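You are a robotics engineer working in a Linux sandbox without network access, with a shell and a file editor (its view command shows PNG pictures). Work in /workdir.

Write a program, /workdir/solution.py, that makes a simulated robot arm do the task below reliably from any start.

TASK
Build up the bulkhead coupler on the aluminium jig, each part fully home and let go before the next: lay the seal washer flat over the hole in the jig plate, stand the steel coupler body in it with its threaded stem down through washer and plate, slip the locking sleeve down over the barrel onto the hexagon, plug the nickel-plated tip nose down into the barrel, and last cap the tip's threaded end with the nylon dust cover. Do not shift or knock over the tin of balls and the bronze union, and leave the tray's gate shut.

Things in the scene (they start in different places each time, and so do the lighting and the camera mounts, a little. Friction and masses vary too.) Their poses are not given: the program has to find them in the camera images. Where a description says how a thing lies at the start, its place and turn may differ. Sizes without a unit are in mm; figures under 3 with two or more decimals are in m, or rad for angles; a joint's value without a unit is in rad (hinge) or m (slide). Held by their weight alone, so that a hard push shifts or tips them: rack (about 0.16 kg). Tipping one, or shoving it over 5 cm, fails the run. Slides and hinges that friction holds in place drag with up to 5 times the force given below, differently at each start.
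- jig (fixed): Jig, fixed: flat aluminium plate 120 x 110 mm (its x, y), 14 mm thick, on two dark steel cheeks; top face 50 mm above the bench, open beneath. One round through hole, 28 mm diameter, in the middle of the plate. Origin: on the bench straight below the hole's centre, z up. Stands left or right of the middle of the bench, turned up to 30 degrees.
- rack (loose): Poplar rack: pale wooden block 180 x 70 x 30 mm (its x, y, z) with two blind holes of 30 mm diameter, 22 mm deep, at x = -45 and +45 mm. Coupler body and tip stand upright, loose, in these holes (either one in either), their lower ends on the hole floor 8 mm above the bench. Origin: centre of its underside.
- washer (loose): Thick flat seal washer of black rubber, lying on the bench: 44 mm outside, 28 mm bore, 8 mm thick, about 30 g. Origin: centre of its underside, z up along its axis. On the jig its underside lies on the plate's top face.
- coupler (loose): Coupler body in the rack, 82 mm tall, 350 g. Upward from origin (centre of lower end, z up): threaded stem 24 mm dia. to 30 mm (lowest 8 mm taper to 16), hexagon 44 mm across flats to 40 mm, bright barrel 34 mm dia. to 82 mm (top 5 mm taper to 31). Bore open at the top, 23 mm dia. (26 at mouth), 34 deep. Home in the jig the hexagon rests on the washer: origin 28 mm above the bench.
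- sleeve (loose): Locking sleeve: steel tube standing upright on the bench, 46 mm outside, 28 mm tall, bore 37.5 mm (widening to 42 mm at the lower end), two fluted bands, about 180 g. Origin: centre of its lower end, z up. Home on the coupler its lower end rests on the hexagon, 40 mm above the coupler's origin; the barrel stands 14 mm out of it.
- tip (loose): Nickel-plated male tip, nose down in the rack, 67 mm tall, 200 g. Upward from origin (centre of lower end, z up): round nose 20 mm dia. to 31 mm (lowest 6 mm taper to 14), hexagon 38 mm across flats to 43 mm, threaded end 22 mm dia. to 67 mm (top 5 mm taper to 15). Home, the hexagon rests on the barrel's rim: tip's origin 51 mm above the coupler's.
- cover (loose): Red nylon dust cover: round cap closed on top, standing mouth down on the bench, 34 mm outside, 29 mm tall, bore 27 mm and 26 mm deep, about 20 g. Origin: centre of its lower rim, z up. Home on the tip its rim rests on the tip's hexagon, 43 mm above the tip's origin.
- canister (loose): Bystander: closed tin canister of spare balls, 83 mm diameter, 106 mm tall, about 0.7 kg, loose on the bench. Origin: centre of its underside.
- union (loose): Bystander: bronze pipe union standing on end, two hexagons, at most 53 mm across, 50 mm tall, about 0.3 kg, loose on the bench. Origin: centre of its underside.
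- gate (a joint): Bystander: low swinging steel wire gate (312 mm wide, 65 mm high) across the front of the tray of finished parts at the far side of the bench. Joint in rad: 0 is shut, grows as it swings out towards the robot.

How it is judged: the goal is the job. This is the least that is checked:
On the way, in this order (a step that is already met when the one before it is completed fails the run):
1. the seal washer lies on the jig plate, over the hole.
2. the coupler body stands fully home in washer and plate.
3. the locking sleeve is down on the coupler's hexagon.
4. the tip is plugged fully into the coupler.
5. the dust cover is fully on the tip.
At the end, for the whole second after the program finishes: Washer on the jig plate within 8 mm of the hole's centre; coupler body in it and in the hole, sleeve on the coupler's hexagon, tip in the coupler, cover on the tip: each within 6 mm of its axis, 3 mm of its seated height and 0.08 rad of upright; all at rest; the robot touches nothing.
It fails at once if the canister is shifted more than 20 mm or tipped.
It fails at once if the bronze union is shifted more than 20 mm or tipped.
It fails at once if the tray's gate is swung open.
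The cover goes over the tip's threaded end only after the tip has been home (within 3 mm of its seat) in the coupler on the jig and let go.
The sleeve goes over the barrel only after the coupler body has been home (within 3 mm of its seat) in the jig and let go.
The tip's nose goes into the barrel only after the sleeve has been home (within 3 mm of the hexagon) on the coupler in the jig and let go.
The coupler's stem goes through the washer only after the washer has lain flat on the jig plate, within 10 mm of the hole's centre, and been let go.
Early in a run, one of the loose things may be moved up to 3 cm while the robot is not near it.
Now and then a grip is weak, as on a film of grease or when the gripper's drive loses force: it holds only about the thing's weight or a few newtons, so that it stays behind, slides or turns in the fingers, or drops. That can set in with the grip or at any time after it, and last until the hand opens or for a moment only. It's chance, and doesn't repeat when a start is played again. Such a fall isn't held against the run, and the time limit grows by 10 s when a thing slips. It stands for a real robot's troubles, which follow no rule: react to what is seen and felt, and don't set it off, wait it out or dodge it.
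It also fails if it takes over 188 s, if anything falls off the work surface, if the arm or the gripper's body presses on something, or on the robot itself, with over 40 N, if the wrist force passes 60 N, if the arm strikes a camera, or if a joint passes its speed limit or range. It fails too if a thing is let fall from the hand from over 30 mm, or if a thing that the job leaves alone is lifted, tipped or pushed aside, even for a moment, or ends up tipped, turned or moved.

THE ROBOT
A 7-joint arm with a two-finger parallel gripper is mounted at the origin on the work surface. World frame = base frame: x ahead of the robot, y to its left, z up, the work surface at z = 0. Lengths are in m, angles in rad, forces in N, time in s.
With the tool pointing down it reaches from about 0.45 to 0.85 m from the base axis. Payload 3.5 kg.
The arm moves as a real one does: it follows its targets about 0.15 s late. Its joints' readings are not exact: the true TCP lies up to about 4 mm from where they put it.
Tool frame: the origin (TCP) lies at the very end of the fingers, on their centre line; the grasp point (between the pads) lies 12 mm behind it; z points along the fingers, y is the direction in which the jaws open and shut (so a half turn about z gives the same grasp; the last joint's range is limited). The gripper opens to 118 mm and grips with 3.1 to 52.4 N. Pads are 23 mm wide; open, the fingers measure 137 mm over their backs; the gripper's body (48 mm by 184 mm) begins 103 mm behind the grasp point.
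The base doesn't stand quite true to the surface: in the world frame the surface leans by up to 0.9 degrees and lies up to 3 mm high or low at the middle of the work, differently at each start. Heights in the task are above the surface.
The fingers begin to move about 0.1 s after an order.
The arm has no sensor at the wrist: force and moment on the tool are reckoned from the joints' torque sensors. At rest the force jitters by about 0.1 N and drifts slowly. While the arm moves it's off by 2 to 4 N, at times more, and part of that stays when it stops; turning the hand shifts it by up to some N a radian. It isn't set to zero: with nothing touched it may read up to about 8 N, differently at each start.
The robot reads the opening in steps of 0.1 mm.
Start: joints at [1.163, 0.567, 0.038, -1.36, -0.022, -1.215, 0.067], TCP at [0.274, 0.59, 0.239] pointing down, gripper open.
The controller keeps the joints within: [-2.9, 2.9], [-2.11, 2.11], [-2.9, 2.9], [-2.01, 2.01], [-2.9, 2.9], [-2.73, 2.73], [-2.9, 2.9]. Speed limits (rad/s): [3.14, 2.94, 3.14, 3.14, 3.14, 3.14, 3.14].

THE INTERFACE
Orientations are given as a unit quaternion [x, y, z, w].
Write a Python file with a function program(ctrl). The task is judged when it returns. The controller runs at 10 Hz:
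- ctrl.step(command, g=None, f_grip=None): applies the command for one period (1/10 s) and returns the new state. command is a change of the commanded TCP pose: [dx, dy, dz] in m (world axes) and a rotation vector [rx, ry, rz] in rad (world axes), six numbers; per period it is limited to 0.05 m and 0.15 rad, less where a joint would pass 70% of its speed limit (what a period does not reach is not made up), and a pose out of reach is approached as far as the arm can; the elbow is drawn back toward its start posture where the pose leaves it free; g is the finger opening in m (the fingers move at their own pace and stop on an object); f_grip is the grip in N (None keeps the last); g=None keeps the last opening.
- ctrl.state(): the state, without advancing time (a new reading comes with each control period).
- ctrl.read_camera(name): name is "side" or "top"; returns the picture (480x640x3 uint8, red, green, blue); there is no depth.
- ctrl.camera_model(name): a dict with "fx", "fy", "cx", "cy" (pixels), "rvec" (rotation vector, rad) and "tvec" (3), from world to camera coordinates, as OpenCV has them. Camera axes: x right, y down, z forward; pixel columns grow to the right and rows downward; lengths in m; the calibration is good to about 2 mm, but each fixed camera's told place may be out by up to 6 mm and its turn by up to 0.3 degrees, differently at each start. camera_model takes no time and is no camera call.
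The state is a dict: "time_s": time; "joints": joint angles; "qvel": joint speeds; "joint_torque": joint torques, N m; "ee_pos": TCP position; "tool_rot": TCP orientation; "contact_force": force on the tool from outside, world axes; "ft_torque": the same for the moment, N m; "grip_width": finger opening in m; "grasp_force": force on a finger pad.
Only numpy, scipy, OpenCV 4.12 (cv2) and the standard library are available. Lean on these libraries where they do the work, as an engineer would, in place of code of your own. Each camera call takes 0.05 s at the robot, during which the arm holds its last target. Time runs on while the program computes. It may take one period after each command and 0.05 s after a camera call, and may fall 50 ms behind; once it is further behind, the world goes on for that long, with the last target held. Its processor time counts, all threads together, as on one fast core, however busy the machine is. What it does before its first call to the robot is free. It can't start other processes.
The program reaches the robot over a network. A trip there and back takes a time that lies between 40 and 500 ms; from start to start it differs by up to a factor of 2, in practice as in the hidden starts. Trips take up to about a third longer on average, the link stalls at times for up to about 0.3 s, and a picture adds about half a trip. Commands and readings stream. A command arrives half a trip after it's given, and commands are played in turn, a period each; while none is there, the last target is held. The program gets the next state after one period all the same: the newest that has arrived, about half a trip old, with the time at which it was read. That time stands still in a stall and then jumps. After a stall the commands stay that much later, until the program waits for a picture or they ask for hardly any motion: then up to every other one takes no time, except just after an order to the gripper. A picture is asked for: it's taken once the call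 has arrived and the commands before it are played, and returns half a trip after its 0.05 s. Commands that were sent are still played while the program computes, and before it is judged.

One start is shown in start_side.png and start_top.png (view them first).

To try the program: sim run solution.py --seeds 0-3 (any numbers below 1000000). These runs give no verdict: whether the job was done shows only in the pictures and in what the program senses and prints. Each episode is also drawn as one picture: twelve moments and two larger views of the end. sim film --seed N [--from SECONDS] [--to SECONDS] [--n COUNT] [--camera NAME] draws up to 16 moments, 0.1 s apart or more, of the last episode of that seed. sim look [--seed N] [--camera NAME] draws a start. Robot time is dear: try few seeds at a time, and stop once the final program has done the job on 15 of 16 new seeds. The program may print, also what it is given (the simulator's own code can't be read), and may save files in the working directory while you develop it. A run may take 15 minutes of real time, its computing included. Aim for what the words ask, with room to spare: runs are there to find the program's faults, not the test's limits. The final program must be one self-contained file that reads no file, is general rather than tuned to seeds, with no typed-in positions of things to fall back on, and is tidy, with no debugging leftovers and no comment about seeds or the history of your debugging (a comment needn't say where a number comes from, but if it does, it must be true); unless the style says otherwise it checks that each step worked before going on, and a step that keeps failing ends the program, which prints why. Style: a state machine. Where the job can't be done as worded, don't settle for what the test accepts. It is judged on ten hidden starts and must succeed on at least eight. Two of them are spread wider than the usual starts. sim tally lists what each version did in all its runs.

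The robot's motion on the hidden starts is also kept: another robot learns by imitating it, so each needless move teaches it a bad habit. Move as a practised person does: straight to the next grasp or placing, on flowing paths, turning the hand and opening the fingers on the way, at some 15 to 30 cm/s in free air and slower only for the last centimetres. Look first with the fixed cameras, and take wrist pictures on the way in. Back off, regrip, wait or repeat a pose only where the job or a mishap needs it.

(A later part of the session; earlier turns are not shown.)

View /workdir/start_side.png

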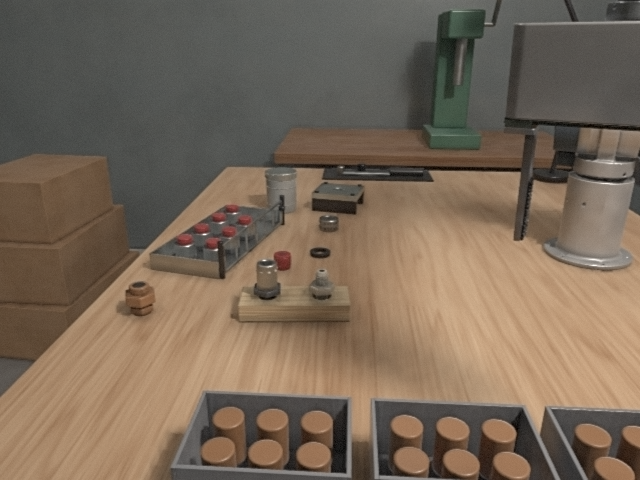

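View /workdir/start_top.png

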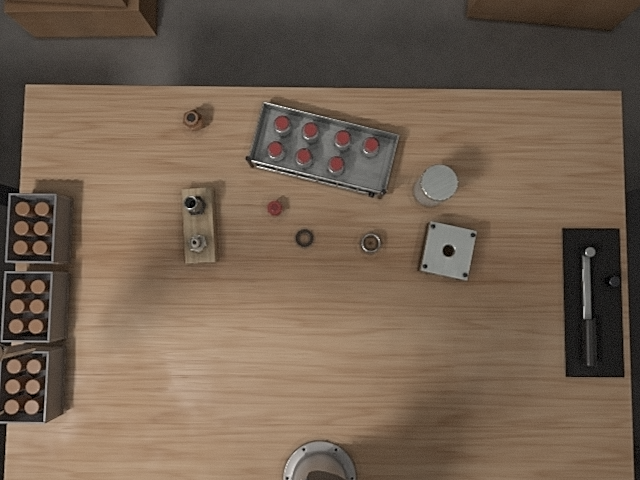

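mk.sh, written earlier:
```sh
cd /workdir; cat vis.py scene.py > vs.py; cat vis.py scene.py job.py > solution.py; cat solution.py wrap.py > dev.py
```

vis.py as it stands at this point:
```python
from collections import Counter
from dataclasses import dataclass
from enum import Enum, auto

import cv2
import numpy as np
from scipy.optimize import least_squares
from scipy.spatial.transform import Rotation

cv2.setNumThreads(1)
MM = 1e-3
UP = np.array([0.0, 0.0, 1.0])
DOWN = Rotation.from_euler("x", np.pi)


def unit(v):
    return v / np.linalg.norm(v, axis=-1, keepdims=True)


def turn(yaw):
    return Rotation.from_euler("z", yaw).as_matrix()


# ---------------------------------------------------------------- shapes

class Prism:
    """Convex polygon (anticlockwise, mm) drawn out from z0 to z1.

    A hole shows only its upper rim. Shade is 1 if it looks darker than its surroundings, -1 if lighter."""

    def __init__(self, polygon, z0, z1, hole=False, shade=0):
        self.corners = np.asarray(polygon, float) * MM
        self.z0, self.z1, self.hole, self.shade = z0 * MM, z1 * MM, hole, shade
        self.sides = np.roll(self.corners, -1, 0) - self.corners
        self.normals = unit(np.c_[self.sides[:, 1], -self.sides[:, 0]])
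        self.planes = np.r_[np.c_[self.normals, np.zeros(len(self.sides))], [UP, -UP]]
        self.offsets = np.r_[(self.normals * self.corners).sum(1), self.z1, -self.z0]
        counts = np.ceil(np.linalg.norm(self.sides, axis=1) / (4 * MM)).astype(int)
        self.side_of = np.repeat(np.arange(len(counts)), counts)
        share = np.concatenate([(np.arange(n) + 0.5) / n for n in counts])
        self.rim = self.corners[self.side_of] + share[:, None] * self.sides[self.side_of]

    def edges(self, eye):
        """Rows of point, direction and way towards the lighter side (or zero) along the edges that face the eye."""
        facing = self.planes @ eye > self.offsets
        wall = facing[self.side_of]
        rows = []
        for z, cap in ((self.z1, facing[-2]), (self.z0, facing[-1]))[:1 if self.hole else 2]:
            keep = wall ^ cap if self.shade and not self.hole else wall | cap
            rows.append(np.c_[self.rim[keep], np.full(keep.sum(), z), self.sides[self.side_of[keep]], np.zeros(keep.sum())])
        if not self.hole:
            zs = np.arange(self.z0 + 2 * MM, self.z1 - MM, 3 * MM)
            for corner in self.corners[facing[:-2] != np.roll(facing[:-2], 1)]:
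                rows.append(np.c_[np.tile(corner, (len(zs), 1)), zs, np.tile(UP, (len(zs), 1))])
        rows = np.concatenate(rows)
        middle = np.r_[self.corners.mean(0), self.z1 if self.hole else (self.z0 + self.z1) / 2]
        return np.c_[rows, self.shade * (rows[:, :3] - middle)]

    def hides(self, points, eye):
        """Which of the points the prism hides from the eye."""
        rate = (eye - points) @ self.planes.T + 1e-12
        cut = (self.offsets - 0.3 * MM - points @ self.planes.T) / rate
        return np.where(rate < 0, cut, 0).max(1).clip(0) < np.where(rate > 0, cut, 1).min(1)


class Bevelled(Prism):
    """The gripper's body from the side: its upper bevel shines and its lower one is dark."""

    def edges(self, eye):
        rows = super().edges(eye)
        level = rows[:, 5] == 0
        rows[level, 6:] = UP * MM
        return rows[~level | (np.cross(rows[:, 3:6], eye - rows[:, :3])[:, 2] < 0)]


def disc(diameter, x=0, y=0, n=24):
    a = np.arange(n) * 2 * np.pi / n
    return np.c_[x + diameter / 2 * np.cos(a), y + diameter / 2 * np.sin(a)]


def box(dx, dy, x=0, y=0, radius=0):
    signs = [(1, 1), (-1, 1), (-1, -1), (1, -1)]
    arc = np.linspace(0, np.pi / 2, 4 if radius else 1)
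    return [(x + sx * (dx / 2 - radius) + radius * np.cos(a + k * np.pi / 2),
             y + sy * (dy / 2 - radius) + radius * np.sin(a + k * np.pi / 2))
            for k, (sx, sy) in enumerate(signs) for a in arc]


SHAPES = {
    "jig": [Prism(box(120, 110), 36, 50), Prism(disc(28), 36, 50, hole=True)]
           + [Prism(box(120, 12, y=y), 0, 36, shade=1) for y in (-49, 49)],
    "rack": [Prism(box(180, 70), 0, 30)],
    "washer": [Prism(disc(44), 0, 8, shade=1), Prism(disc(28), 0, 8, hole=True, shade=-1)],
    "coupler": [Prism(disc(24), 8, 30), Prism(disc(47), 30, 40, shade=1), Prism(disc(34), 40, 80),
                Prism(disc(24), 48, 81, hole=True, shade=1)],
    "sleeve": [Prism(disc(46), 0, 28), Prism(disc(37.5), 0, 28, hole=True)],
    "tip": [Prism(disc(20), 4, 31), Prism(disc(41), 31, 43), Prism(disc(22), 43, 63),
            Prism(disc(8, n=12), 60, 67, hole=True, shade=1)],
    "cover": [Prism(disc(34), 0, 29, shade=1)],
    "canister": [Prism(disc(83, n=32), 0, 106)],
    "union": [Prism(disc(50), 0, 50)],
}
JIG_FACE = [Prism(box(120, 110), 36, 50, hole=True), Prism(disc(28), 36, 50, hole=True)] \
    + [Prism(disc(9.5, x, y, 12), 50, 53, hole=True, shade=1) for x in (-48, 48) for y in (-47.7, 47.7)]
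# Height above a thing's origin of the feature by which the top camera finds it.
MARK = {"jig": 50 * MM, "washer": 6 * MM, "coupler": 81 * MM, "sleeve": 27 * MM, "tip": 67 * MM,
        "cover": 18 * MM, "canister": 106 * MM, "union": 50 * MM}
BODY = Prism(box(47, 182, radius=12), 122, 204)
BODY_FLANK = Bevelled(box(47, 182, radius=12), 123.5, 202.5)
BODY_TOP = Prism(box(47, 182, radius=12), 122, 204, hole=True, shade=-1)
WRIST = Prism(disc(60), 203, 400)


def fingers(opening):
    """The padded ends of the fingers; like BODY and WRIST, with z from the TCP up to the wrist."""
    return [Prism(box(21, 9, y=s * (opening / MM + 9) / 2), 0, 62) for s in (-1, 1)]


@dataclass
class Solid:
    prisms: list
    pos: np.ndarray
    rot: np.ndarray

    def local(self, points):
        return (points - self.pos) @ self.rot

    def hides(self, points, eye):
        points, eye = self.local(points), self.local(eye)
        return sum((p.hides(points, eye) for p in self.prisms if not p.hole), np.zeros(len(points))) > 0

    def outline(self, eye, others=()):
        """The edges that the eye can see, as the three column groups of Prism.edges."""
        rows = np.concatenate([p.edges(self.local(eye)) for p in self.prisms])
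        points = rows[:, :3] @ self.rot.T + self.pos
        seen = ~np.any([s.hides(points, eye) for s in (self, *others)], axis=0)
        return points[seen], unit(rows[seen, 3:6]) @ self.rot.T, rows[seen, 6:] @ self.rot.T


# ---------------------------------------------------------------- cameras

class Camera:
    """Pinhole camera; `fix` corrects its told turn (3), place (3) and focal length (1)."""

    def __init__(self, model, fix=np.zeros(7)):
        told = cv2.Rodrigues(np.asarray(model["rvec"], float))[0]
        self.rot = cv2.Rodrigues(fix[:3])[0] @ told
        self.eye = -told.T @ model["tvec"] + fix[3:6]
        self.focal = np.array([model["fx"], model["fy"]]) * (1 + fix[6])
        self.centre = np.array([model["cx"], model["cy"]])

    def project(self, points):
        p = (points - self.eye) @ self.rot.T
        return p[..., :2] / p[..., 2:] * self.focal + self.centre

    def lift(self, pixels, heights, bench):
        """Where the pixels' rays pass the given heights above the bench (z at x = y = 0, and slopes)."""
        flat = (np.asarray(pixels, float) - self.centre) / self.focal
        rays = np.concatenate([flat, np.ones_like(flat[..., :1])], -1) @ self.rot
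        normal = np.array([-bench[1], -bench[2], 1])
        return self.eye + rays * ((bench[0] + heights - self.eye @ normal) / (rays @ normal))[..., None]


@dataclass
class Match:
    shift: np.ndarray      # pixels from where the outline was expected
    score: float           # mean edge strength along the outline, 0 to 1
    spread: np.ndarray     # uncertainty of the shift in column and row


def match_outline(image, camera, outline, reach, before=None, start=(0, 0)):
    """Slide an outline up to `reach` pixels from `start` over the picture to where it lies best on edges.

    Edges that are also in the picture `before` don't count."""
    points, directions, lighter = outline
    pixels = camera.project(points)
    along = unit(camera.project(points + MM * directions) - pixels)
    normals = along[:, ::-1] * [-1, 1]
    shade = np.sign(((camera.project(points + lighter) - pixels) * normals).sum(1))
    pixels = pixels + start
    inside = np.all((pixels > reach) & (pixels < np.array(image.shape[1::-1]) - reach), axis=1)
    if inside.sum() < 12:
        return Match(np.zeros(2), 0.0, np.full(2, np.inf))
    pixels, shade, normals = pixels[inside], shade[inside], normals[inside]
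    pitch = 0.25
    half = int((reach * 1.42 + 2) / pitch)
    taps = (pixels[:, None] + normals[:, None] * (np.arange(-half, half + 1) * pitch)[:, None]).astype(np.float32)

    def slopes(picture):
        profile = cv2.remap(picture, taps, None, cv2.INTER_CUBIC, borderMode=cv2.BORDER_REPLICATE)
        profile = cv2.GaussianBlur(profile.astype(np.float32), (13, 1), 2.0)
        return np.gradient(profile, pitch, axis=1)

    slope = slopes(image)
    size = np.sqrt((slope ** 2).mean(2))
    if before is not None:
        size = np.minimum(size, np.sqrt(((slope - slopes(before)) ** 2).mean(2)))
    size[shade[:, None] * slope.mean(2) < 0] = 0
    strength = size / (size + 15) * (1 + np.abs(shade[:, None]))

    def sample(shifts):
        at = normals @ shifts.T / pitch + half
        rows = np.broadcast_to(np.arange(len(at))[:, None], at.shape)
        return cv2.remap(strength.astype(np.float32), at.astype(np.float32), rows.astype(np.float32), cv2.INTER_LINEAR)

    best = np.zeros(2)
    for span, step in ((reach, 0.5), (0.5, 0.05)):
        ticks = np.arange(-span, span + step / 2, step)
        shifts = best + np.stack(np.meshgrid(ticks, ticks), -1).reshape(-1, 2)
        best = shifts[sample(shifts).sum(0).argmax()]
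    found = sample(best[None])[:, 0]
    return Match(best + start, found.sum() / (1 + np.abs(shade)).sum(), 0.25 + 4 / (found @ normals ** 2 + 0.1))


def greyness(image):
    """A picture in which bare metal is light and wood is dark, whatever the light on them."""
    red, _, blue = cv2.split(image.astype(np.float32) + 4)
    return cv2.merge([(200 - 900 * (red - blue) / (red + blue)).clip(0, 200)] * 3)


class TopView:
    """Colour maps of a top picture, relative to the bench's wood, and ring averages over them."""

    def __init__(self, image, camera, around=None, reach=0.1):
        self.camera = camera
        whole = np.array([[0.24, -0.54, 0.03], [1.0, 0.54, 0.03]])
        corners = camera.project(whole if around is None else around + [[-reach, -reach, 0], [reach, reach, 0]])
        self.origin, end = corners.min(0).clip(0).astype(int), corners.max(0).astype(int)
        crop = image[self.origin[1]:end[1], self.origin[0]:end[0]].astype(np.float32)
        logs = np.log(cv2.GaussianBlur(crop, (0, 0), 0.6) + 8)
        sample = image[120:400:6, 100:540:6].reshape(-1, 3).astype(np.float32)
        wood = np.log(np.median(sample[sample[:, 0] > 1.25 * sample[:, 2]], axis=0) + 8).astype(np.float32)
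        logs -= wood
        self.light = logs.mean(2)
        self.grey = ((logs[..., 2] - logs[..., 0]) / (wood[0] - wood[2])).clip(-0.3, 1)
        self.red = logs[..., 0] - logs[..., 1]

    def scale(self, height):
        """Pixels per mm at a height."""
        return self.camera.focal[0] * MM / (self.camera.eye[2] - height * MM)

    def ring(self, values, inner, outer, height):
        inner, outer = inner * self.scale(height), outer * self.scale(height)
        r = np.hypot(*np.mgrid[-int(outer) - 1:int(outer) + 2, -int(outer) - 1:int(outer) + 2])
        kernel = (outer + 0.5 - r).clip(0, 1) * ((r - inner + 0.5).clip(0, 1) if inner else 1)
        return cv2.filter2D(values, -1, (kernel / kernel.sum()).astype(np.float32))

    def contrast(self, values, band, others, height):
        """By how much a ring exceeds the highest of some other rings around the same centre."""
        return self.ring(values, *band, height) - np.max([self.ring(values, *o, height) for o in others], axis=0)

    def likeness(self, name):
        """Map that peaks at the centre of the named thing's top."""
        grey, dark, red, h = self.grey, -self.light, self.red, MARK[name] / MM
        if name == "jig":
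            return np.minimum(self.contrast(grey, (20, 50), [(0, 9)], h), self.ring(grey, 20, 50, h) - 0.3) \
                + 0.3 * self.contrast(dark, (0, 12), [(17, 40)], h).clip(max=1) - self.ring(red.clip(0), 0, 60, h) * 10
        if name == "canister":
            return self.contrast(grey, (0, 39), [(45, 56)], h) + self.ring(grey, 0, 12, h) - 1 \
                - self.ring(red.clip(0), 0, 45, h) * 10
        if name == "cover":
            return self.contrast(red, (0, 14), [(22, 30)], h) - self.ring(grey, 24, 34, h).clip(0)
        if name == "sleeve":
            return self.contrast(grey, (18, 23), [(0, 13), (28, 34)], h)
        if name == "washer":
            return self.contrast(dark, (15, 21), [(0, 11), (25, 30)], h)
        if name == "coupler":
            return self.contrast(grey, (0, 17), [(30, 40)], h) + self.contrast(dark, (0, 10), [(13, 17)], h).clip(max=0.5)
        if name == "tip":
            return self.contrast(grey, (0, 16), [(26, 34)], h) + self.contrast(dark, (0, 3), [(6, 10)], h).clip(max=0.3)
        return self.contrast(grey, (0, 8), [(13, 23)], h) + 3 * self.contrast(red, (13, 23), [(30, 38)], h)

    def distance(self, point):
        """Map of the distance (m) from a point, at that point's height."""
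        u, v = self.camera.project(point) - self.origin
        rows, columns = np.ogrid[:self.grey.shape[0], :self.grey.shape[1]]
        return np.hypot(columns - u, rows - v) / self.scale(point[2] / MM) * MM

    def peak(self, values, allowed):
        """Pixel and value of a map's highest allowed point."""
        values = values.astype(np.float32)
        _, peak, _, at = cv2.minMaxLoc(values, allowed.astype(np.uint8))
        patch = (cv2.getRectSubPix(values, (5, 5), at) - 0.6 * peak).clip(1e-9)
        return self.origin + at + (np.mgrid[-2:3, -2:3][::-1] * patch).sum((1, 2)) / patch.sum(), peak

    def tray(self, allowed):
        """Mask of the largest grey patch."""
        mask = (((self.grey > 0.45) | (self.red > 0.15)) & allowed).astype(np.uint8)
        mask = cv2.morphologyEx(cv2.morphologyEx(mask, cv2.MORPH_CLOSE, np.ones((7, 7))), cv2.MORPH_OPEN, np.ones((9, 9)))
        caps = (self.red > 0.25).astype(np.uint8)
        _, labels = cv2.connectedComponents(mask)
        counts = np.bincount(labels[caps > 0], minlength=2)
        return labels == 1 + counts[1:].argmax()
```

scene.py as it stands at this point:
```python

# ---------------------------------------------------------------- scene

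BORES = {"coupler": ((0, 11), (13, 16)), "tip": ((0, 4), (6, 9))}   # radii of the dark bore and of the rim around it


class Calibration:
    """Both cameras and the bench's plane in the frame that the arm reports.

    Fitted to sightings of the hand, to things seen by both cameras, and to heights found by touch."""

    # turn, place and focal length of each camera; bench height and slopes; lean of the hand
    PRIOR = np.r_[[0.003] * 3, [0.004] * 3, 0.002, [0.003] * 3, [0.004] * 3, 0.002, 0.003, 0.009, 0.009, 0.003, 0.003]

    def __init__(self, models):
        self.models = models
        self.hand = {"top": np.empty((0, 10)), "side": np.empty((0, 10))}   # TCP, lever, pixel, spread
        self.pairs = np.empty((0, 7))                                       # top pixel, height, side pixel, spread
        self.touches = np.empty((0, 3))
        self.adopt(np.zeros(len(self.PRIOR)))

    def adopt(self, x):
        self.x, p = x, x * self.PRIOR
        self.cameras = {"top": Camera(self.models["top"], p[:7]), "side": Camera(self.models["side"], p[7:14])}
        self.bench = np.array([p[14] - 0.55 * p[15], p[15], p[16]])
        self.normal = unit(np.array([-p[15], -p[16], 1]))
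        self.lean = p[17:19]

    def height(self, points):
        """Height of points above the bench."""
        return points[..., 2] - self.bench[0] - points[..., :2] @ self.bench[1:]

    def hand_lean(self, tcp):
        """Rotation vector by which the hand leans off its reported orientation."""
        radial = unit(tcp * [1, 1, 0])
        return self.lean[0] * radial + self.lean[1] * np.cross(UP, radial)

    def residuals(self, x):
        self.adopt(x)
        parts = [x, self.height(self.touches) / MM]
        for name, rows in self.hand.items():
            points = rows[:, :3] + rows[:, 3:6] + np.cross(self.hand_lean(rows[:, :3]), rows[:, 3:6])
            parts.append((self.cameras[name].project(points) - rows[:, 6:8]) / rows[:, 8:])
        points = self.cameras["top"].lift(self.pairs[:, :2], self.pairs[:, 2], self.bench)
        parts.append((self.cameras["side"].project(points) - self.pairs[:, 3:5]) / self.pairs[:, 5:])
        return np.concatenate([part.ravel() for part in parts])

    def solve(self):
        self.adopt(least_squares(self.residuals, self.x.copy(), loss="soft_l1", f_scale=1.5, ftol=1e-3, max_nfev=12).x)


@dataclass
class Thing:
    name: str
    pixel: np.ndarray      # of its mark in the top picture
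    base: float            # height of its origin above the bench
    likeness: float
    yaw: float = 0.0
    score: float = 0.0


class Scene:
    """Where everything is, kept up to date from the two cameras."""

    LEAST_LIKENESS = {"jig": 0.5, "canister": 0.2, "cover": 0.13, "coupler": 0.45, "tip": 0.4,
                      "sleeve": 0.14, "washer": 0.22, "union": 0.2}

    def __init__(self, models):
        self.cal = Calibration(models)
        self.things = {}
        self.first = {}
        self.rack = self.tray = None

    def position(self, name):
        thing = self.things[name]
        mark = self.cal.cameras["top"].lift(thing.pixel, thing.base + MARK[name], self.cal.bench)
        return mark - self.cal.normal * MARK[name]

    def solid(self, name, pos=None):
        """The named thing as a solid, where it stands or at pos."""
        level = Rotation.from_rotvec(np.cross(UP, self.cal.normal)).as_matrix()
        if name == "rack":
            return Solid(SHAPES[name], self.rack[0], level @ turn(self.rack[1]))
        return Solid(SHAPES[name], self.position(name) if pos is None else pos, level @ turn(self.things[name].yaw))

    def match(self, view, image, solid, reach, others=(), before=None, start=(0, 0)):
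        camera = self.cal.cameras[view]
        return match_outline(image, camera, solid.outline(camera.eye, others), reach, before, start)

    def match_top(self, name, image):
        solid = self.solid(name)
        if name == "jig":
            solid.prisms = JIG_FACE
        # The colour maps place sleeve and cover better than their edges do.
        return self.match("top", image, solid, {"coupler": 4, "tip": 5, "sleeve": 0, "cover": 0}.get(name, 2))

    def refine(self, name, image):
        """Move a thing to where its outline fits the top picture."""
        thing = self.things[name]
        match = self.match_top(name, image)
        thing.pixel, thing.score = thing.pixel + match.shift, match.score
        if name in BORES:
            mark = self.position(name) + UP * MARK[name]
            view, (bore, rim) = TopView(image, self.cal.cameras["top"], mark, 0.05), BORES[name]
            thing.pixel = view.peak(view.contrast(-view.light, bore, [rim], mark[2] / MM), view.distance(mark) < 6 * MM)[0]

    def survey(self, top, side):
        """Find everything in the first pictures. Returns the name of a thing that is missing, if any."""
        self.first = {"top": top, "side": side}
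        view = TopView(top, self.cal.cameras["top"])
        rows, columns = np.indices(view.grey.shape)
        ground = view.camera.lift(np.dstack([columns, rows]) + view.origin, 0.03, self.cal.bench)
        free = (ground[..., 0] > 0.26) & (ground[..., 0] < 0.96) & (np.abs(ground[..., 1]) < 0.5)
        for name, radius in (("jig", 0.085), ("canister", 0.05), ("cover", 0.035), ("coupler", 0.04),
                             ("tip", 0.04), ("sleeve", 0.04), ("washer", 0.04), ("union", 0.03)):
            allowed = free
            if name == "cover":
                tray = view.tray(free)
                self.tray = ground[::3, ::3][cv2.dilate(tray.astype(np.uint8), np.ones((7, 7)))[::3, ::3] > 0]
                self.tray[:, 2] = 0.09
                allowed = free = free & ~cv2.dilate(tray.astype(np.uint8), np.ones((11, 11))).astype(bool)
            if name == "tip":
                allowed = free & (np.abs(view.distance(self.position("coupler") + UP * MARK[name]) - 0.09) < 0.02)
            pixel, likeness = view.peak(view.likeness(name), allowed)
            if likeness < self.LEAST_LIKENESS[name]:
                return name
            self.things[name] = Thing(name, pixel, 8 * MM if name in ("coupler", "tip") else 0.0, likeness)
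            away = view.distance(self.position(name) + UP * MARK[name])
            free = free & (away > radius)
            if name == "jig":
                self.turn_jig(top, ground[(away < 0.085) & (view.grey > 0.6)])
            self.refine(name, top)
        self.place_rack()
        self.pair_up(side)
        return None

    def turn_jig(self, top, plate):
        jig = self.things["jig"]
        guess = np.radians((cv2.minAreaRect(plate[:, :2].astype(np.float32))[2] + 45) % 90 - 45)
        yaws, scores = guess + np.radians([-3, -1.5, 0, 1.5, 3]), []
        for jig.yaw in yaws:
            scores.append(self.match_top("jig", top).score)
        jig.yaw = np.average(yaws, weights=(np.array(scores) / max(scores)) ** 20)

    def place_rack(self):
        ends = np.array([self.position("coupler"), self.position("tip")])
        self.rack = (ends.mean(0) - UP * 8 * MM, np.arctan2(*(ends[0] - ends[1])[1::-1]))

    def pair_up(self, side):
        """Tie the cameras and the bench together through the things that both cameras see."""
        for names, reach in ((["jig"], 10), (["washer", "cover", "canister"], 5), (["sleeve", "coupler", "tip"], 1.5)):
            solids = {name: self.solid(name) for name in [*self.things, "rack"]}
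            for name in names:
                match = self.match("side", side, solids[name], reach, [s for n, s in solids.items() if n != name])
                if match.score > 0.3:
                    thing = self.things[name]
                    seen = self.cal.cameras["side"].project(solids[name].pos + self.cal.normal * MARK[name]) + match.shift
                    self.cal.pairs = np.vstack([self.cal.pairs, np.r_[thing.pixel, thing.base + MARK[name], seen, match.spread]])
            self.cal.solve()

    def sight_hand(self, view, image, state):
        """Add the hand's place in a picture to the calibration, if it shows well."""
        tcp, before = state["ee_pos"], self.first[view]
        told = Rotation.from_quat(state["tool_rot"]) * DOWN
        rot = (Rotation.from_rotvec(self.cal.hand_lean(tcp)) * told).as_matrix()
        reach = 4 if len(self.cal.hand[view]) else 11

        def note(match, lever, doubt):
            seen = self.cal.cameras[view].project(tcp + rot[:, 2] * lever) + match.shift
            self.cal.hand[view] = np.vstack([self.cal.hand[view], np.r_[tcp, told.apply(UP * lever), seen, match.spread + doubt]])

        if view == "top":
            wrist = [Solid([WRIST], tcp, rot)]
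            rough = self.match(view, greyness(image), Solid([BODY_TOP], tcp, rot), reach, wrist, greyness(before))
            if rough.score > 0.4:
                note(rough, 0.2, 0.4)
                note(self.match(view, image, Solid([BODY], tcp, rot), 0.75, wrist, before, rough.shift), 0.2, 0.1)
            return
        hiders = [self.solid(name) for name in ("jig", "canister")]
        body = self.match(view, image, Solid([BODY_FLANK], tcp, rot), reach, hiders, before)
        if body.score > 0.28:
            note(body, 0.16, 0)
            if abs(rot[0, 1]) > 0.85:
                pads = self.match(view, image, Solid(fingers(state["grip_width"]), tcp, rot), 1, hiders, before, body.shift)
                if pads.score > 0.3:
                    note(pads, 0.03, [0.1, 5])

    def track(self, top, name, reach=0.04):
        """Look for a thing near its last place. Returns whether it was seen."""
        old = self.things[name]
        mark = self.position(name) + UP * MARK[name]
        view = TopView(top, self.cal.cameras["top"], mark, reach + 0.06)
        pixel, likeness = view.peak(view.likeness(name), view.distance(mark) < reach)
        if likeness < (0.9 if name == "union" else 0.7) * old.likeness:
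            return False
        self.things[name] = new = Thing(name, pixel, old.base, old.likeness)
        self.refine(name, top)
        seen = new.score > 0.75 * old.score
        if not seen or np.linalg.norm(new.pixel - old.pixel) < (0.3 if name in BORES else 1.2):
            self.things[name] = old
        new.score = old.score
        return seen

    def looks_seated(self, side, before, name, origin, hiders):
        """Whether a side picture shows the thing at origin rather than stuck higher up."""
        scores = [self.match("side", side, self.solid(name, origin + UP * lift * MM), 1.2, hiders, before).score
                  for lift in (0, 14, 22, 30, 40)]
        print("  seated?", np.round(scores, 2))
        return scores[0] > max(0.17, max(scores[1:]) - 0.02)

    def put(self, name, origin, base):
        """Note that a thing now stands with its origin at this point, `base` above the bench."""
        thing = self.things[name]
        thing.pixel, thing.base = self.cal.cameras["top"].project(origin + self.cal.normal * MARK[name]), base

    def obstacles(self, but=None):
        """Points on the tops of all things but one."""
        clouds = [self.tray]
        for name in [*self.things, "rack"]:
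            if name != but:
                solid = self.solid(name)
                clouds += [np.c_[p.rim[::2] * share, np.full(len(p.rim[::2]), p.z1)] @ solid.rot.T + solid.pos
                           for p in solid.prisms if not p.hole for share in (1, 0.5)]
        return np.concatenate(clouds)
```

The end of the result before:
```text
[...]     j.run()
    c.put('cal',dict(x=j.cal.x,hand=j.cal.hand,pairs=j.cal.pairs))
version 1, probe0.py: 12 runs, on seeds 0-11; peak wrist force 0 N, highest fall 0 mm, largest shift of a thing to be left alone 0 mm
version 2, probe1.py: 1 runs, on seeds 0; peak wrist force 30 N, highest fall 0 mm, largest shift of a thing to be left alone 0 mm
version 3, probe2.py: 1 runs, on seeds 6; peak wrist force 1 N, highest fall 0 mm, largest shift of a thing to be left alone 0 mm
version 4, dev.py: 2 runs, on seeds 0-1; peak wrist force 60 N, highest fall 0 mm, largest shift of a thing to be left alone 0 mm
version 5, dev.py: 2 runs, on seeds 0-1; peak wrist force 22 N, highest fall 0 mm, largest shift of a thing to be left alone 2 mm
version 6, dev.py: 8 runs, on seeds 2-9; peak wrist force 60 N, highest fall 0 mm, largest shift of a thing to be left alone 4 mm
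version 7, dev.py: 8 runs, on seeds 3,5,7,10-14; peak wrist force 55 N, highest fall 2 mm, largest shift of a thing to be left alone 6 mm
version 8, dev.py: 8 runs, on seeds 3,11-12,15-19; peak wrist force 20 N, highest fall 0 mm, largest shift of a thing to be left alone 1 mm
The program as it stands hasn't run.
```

```bash
cd /workdir && cp job.py job_v8.py && cp scene.py scene_v8.py && python3 - <<'P'
import re
def sub(t,a,b):
    assert t.count(a)==1,(t.count(a),a)
    return t.replace(a,b)
v=open('vis.py').read()
v='''"""Builds up the bulkhead coupler on its jig: washer, coupler body, sleeve, tip and dust cover.

The top camera finds the things. Both cameras are tied to the arm's frame by sightings of the hand, taken
while the fingers open and close. A state machine then picks each part, lowers it onto the stack with a
light grip until it is felt or seen to be home, and lets go."""

'''+v
v=sub(v,'''    def distance(self, point):''','''    def window(self):
        """The slices of the picture that the maps cover."""
        return tuple(slice(start, start + size) for start, size in zip(self.origin[::-1], self.grey.shape))

    def distance(self, point):''')
v=sub(v,'"""Mask of the largest grey patch."""','"""Mask of the tray of finished parts: the grey patch with the most red caps in it."""')
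v=sub(v,'''            rows.append(np.c_[self.rim[keep], np.full(keep.sum(), z), self.sides[self.side_of[keep]], np.zeros(keep.sum())])''',
'''            ones = np.ones(keep.sum())
            rows.append(np.c_[self.rim[keep], z * ones, self.sides[self.side_of[keep]], 0 * ones])''')
v=sub(v,'''        mask = cv2.morphologyEx(cv2.morphologyEx(mask, cv2.MORPH_CLOSE, np.ones((7, 7))), cv2.MORPH_OPEN, np.ones((9, 9)))
''','''        mask = cv2.morphologyEx(mask, cv2.MORPH_CLOSE, np.ones((7, 7)))
        mask = cv2.morphologyEx(mask, cv2.MORPH_OPEN, np.ones((9, 9)))
''')
open('vis.py','w').write(v)

s=open('scene.py').read()
s=sub(s,'''Fitted to sightings of the hand, to things seen by both cameras, and to heights found by touch."""''','''Fitted to sightings of the hand and to things seen by both cameras."""''')
s=sub(s,'''        self.touches = np.empty((0, 3))\n''','')
s=sub(s,'''    def height(self, points):
        """Height of points above the bench."""
        return points[..., 2] - self.bench[0] - points[..., :2] @ self.bench[1:]

''','')
s=sub(s,'parts = [x, self.height(self.touches) / MM]','parts = [x]')
s=sub(s,'''        self.rack = self.tray = None
''','''        self.rack = self.tray = None
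        self.open_bench = None      # mask of the top picture: the bench without the tray and the jig
''')
s=sub(s,'''                tray = view.tray(free)
                self.tray = ground[::3, ::3][cv2.dilate(tray.astype(np.uint8), np.ones((7, 7)))[::3, ::3] > 0]
                self.tray[:, 2] = 0.09
                allowed = free = free & ~cv2.dilate(tray.astype(np.uint8), np.ones((11, 11))).astype(bool)
''','''                tray = view.tray(free).astype(np.uint8)
                self.tray = ground[::3, ::3][cv2.dilate(tray, np.ones((7, 7)))[::3, ::3] > 0]
                self.tray[:, 2] = 0.09
                allowed = free = free & (cv2.dilate(tray, np.ones((11, 11))) == 0)
                self.open_bench = np.zeros(top.shape[:2], bool)
                self.open_bench[view.window()] = free
''')
a=s.index('    def track(self');b=s.index('    def put(self')
s=s[:a]+'''    def track(self, top, name):
        """Look for a thing near its last place. Returns whether it was seen."""
        mark = self.position(name) + UP * MARK[name]
        view = TopView(top, self.cal.cameras["top"], mark)
        return self.spot(top, view, view.distance(mark) < 0.04, name, self.things[name].base)

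    def find_on_bench(self, top, name):
        """Look all over the bench for a part that has got away. Returns whether it was seen."""
        view = TopView(top, self.cal.cameras["top"])
        allowed = self.open_bench[view.window()]
        for other in self.things.keys() - {name}:
            allowed = allowed & (view.distance(self.position(other) + UP * MARK[other]) > 0.03)
        return self.spot(top, view, allowed, name, 0.0)

    def spot(self, top, view, allowed, name, base):
        """Move a thing to the likeliest allowed place, if it looks there much as it did at first."""
        old = self.things[name]
        pixel, likeness = view.peak(view.likeness(name), allowed)
        if likeness < (0.9 if name == "union" else 0.7) * old.likeness:
            return False
        self.things[name] = new = Thing(name, pixel, base, old.likeness)
        self.refine(name, top)
        seen = new.score > 0.75 * old.score
        if not seen or np.linalg.norm(new.pixel - old.pixel) < (0.3 if name in BORES else 1.2):
            self.things[name] = old
        new.score = old.score
        return seen

    def find_washer_on_plate(self, top, home, base):
        """Look for the washer on the jig plate. Returns its distance from home, infinite if it isn't there."""
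        match = self.match("top", top, self.solid("washer", home), 24)
        if match.score < 0.4:
            return np.inf
        self.put("washer", home, base)
        self.things["washer"].pixel += match.shift
        return np.linalg.norm(self.position("washer") - home)

    def find_on_stack(self, side, before, name, home, base, hiders):
        """Look for a part at home or stuck above it. Returns how far above, infinite if it isn't there."""
        lifts = np.array([0, 14, 22, 30, 40]) * MM
        scores = np.array([self.match("side", side, self.solid(name, home + UP * lift), 1.2, hiders, before).score
                           for lift in lifts])
        best = np.argmax(scores + 0.02 * (lifts == 0))
        if scores[best] < 0.17:
            return np.inf
        self.put(name, home + UP * lifts[best], base + lifts[best])
        return lifts[best]

'''+s[b:]
s=sub(s,'''            view, (bore, rim) = TopView(image, self.cal.cameras["top"], mark, 0.05), BORES[name]
            thing.pixel = view.peak(view.contrast(-view.light, bore, [rim], mark[2] / MM), view.distance(mark) < 6 * MM)[0]
''','''            view, (bore, rim) = TopView(image, self.cal.cameras["top"], mark, 0.05), BORES[name]
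            darkness = view.contrast(-view.light, bore, [rim], mark[2] / MM)
            thing.pixel = view.peak(darkness, view.distance(mark) < 6 * MM)[0]
''')
s=sub(s,'''                    seen = self.cal.cameras["side"].project(solids[name].pos + self.cal.normal * MARK[name]) + match.shift
                    self.cal.pairs = np.vstack([self.cal.pairs, np.r_[thing.pixel, thing.base + MARK[name], seen, match.spread]])
''','''                    mark = solids[name].pos + self.cal.normal * MARK[name]
                    seen = self.cal.cameras["side"].project(mark) + match.shift
                    row = np.r_[thing.pixel, thing.base + MARK[name], seen, match.spread]
                    self.cal.pairs = np.vstack([self.cal.pairs, row])
''')
s=sub(s,'''            self.cal.hand[view] = np.vstack([self.cal.hand[view], np.r_[tcp, told.apply(UP * lever), seen, match.spread + doubt]])
''','''            row = np.r_[tcp, told.apply(UP * lever), seen, match.spread + doubt]
            self.cal.hand[view] = np.vstack([self.cal.hand[view], row])
''')
open('scene.py','w').write(s)
P
sh mk.sh; cat ld.py; ls -t data | head -30; grep -n "bench\|top" rp.py | head
```

```text
import pickle
def load(n):
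    f=open(n if '/' in n else f'data/r_{n}.pkl','rb');d=dict(log=[],pics=[])
    while 1:
        try:k,v=pickle.load(f)
        except Exception:return d
        if k in d:d[k].append(v)
        else:d[k]=v
r_57668.pkl
r_37480.pkl
r_83329.pkl
r_39444.pkl
r_30368.pkl
r_79726.pkl
r_95624.pkl
r_17048.pkl
r_60890.pkl
r_29680.pkl
r_85548.pkl
r_71824.pkl
r_24542.pkl
r_19712.pkl
r_84768.pkl
r_47880.pkl
r_09411.pkl
r_86384.pkl
r_01820.pkl
r_57852.pkl
p2.pkl
p0_1799226906382.pkl
p0_1799226905962.pkl
p0_1799226903323.pkl
p0_1799226902989.pkl
p0_1799226902925.pkl
p0_1799226902579.pkl
p0_1799226899470.pkl
p0_1799226899123.pkl
p0_1799226899098.pkl
4:np.set_printoptions(precision=1,suppress=True,linewidth=220,floatmode='fixed')
6:    S=Scene(d['m']);P=d['pics'];S.survey(P[0]['im'],P[1]['im']);snaps=[];lab={'top':[],'side':[]}
11:        lab[p['view']]+=[p['tag']+('' if k==0 or p['view']=='top' else ' pads') for k in range(len(S.cal.hand[p['view']])-n)]
17:    for v in('top','side'):
```

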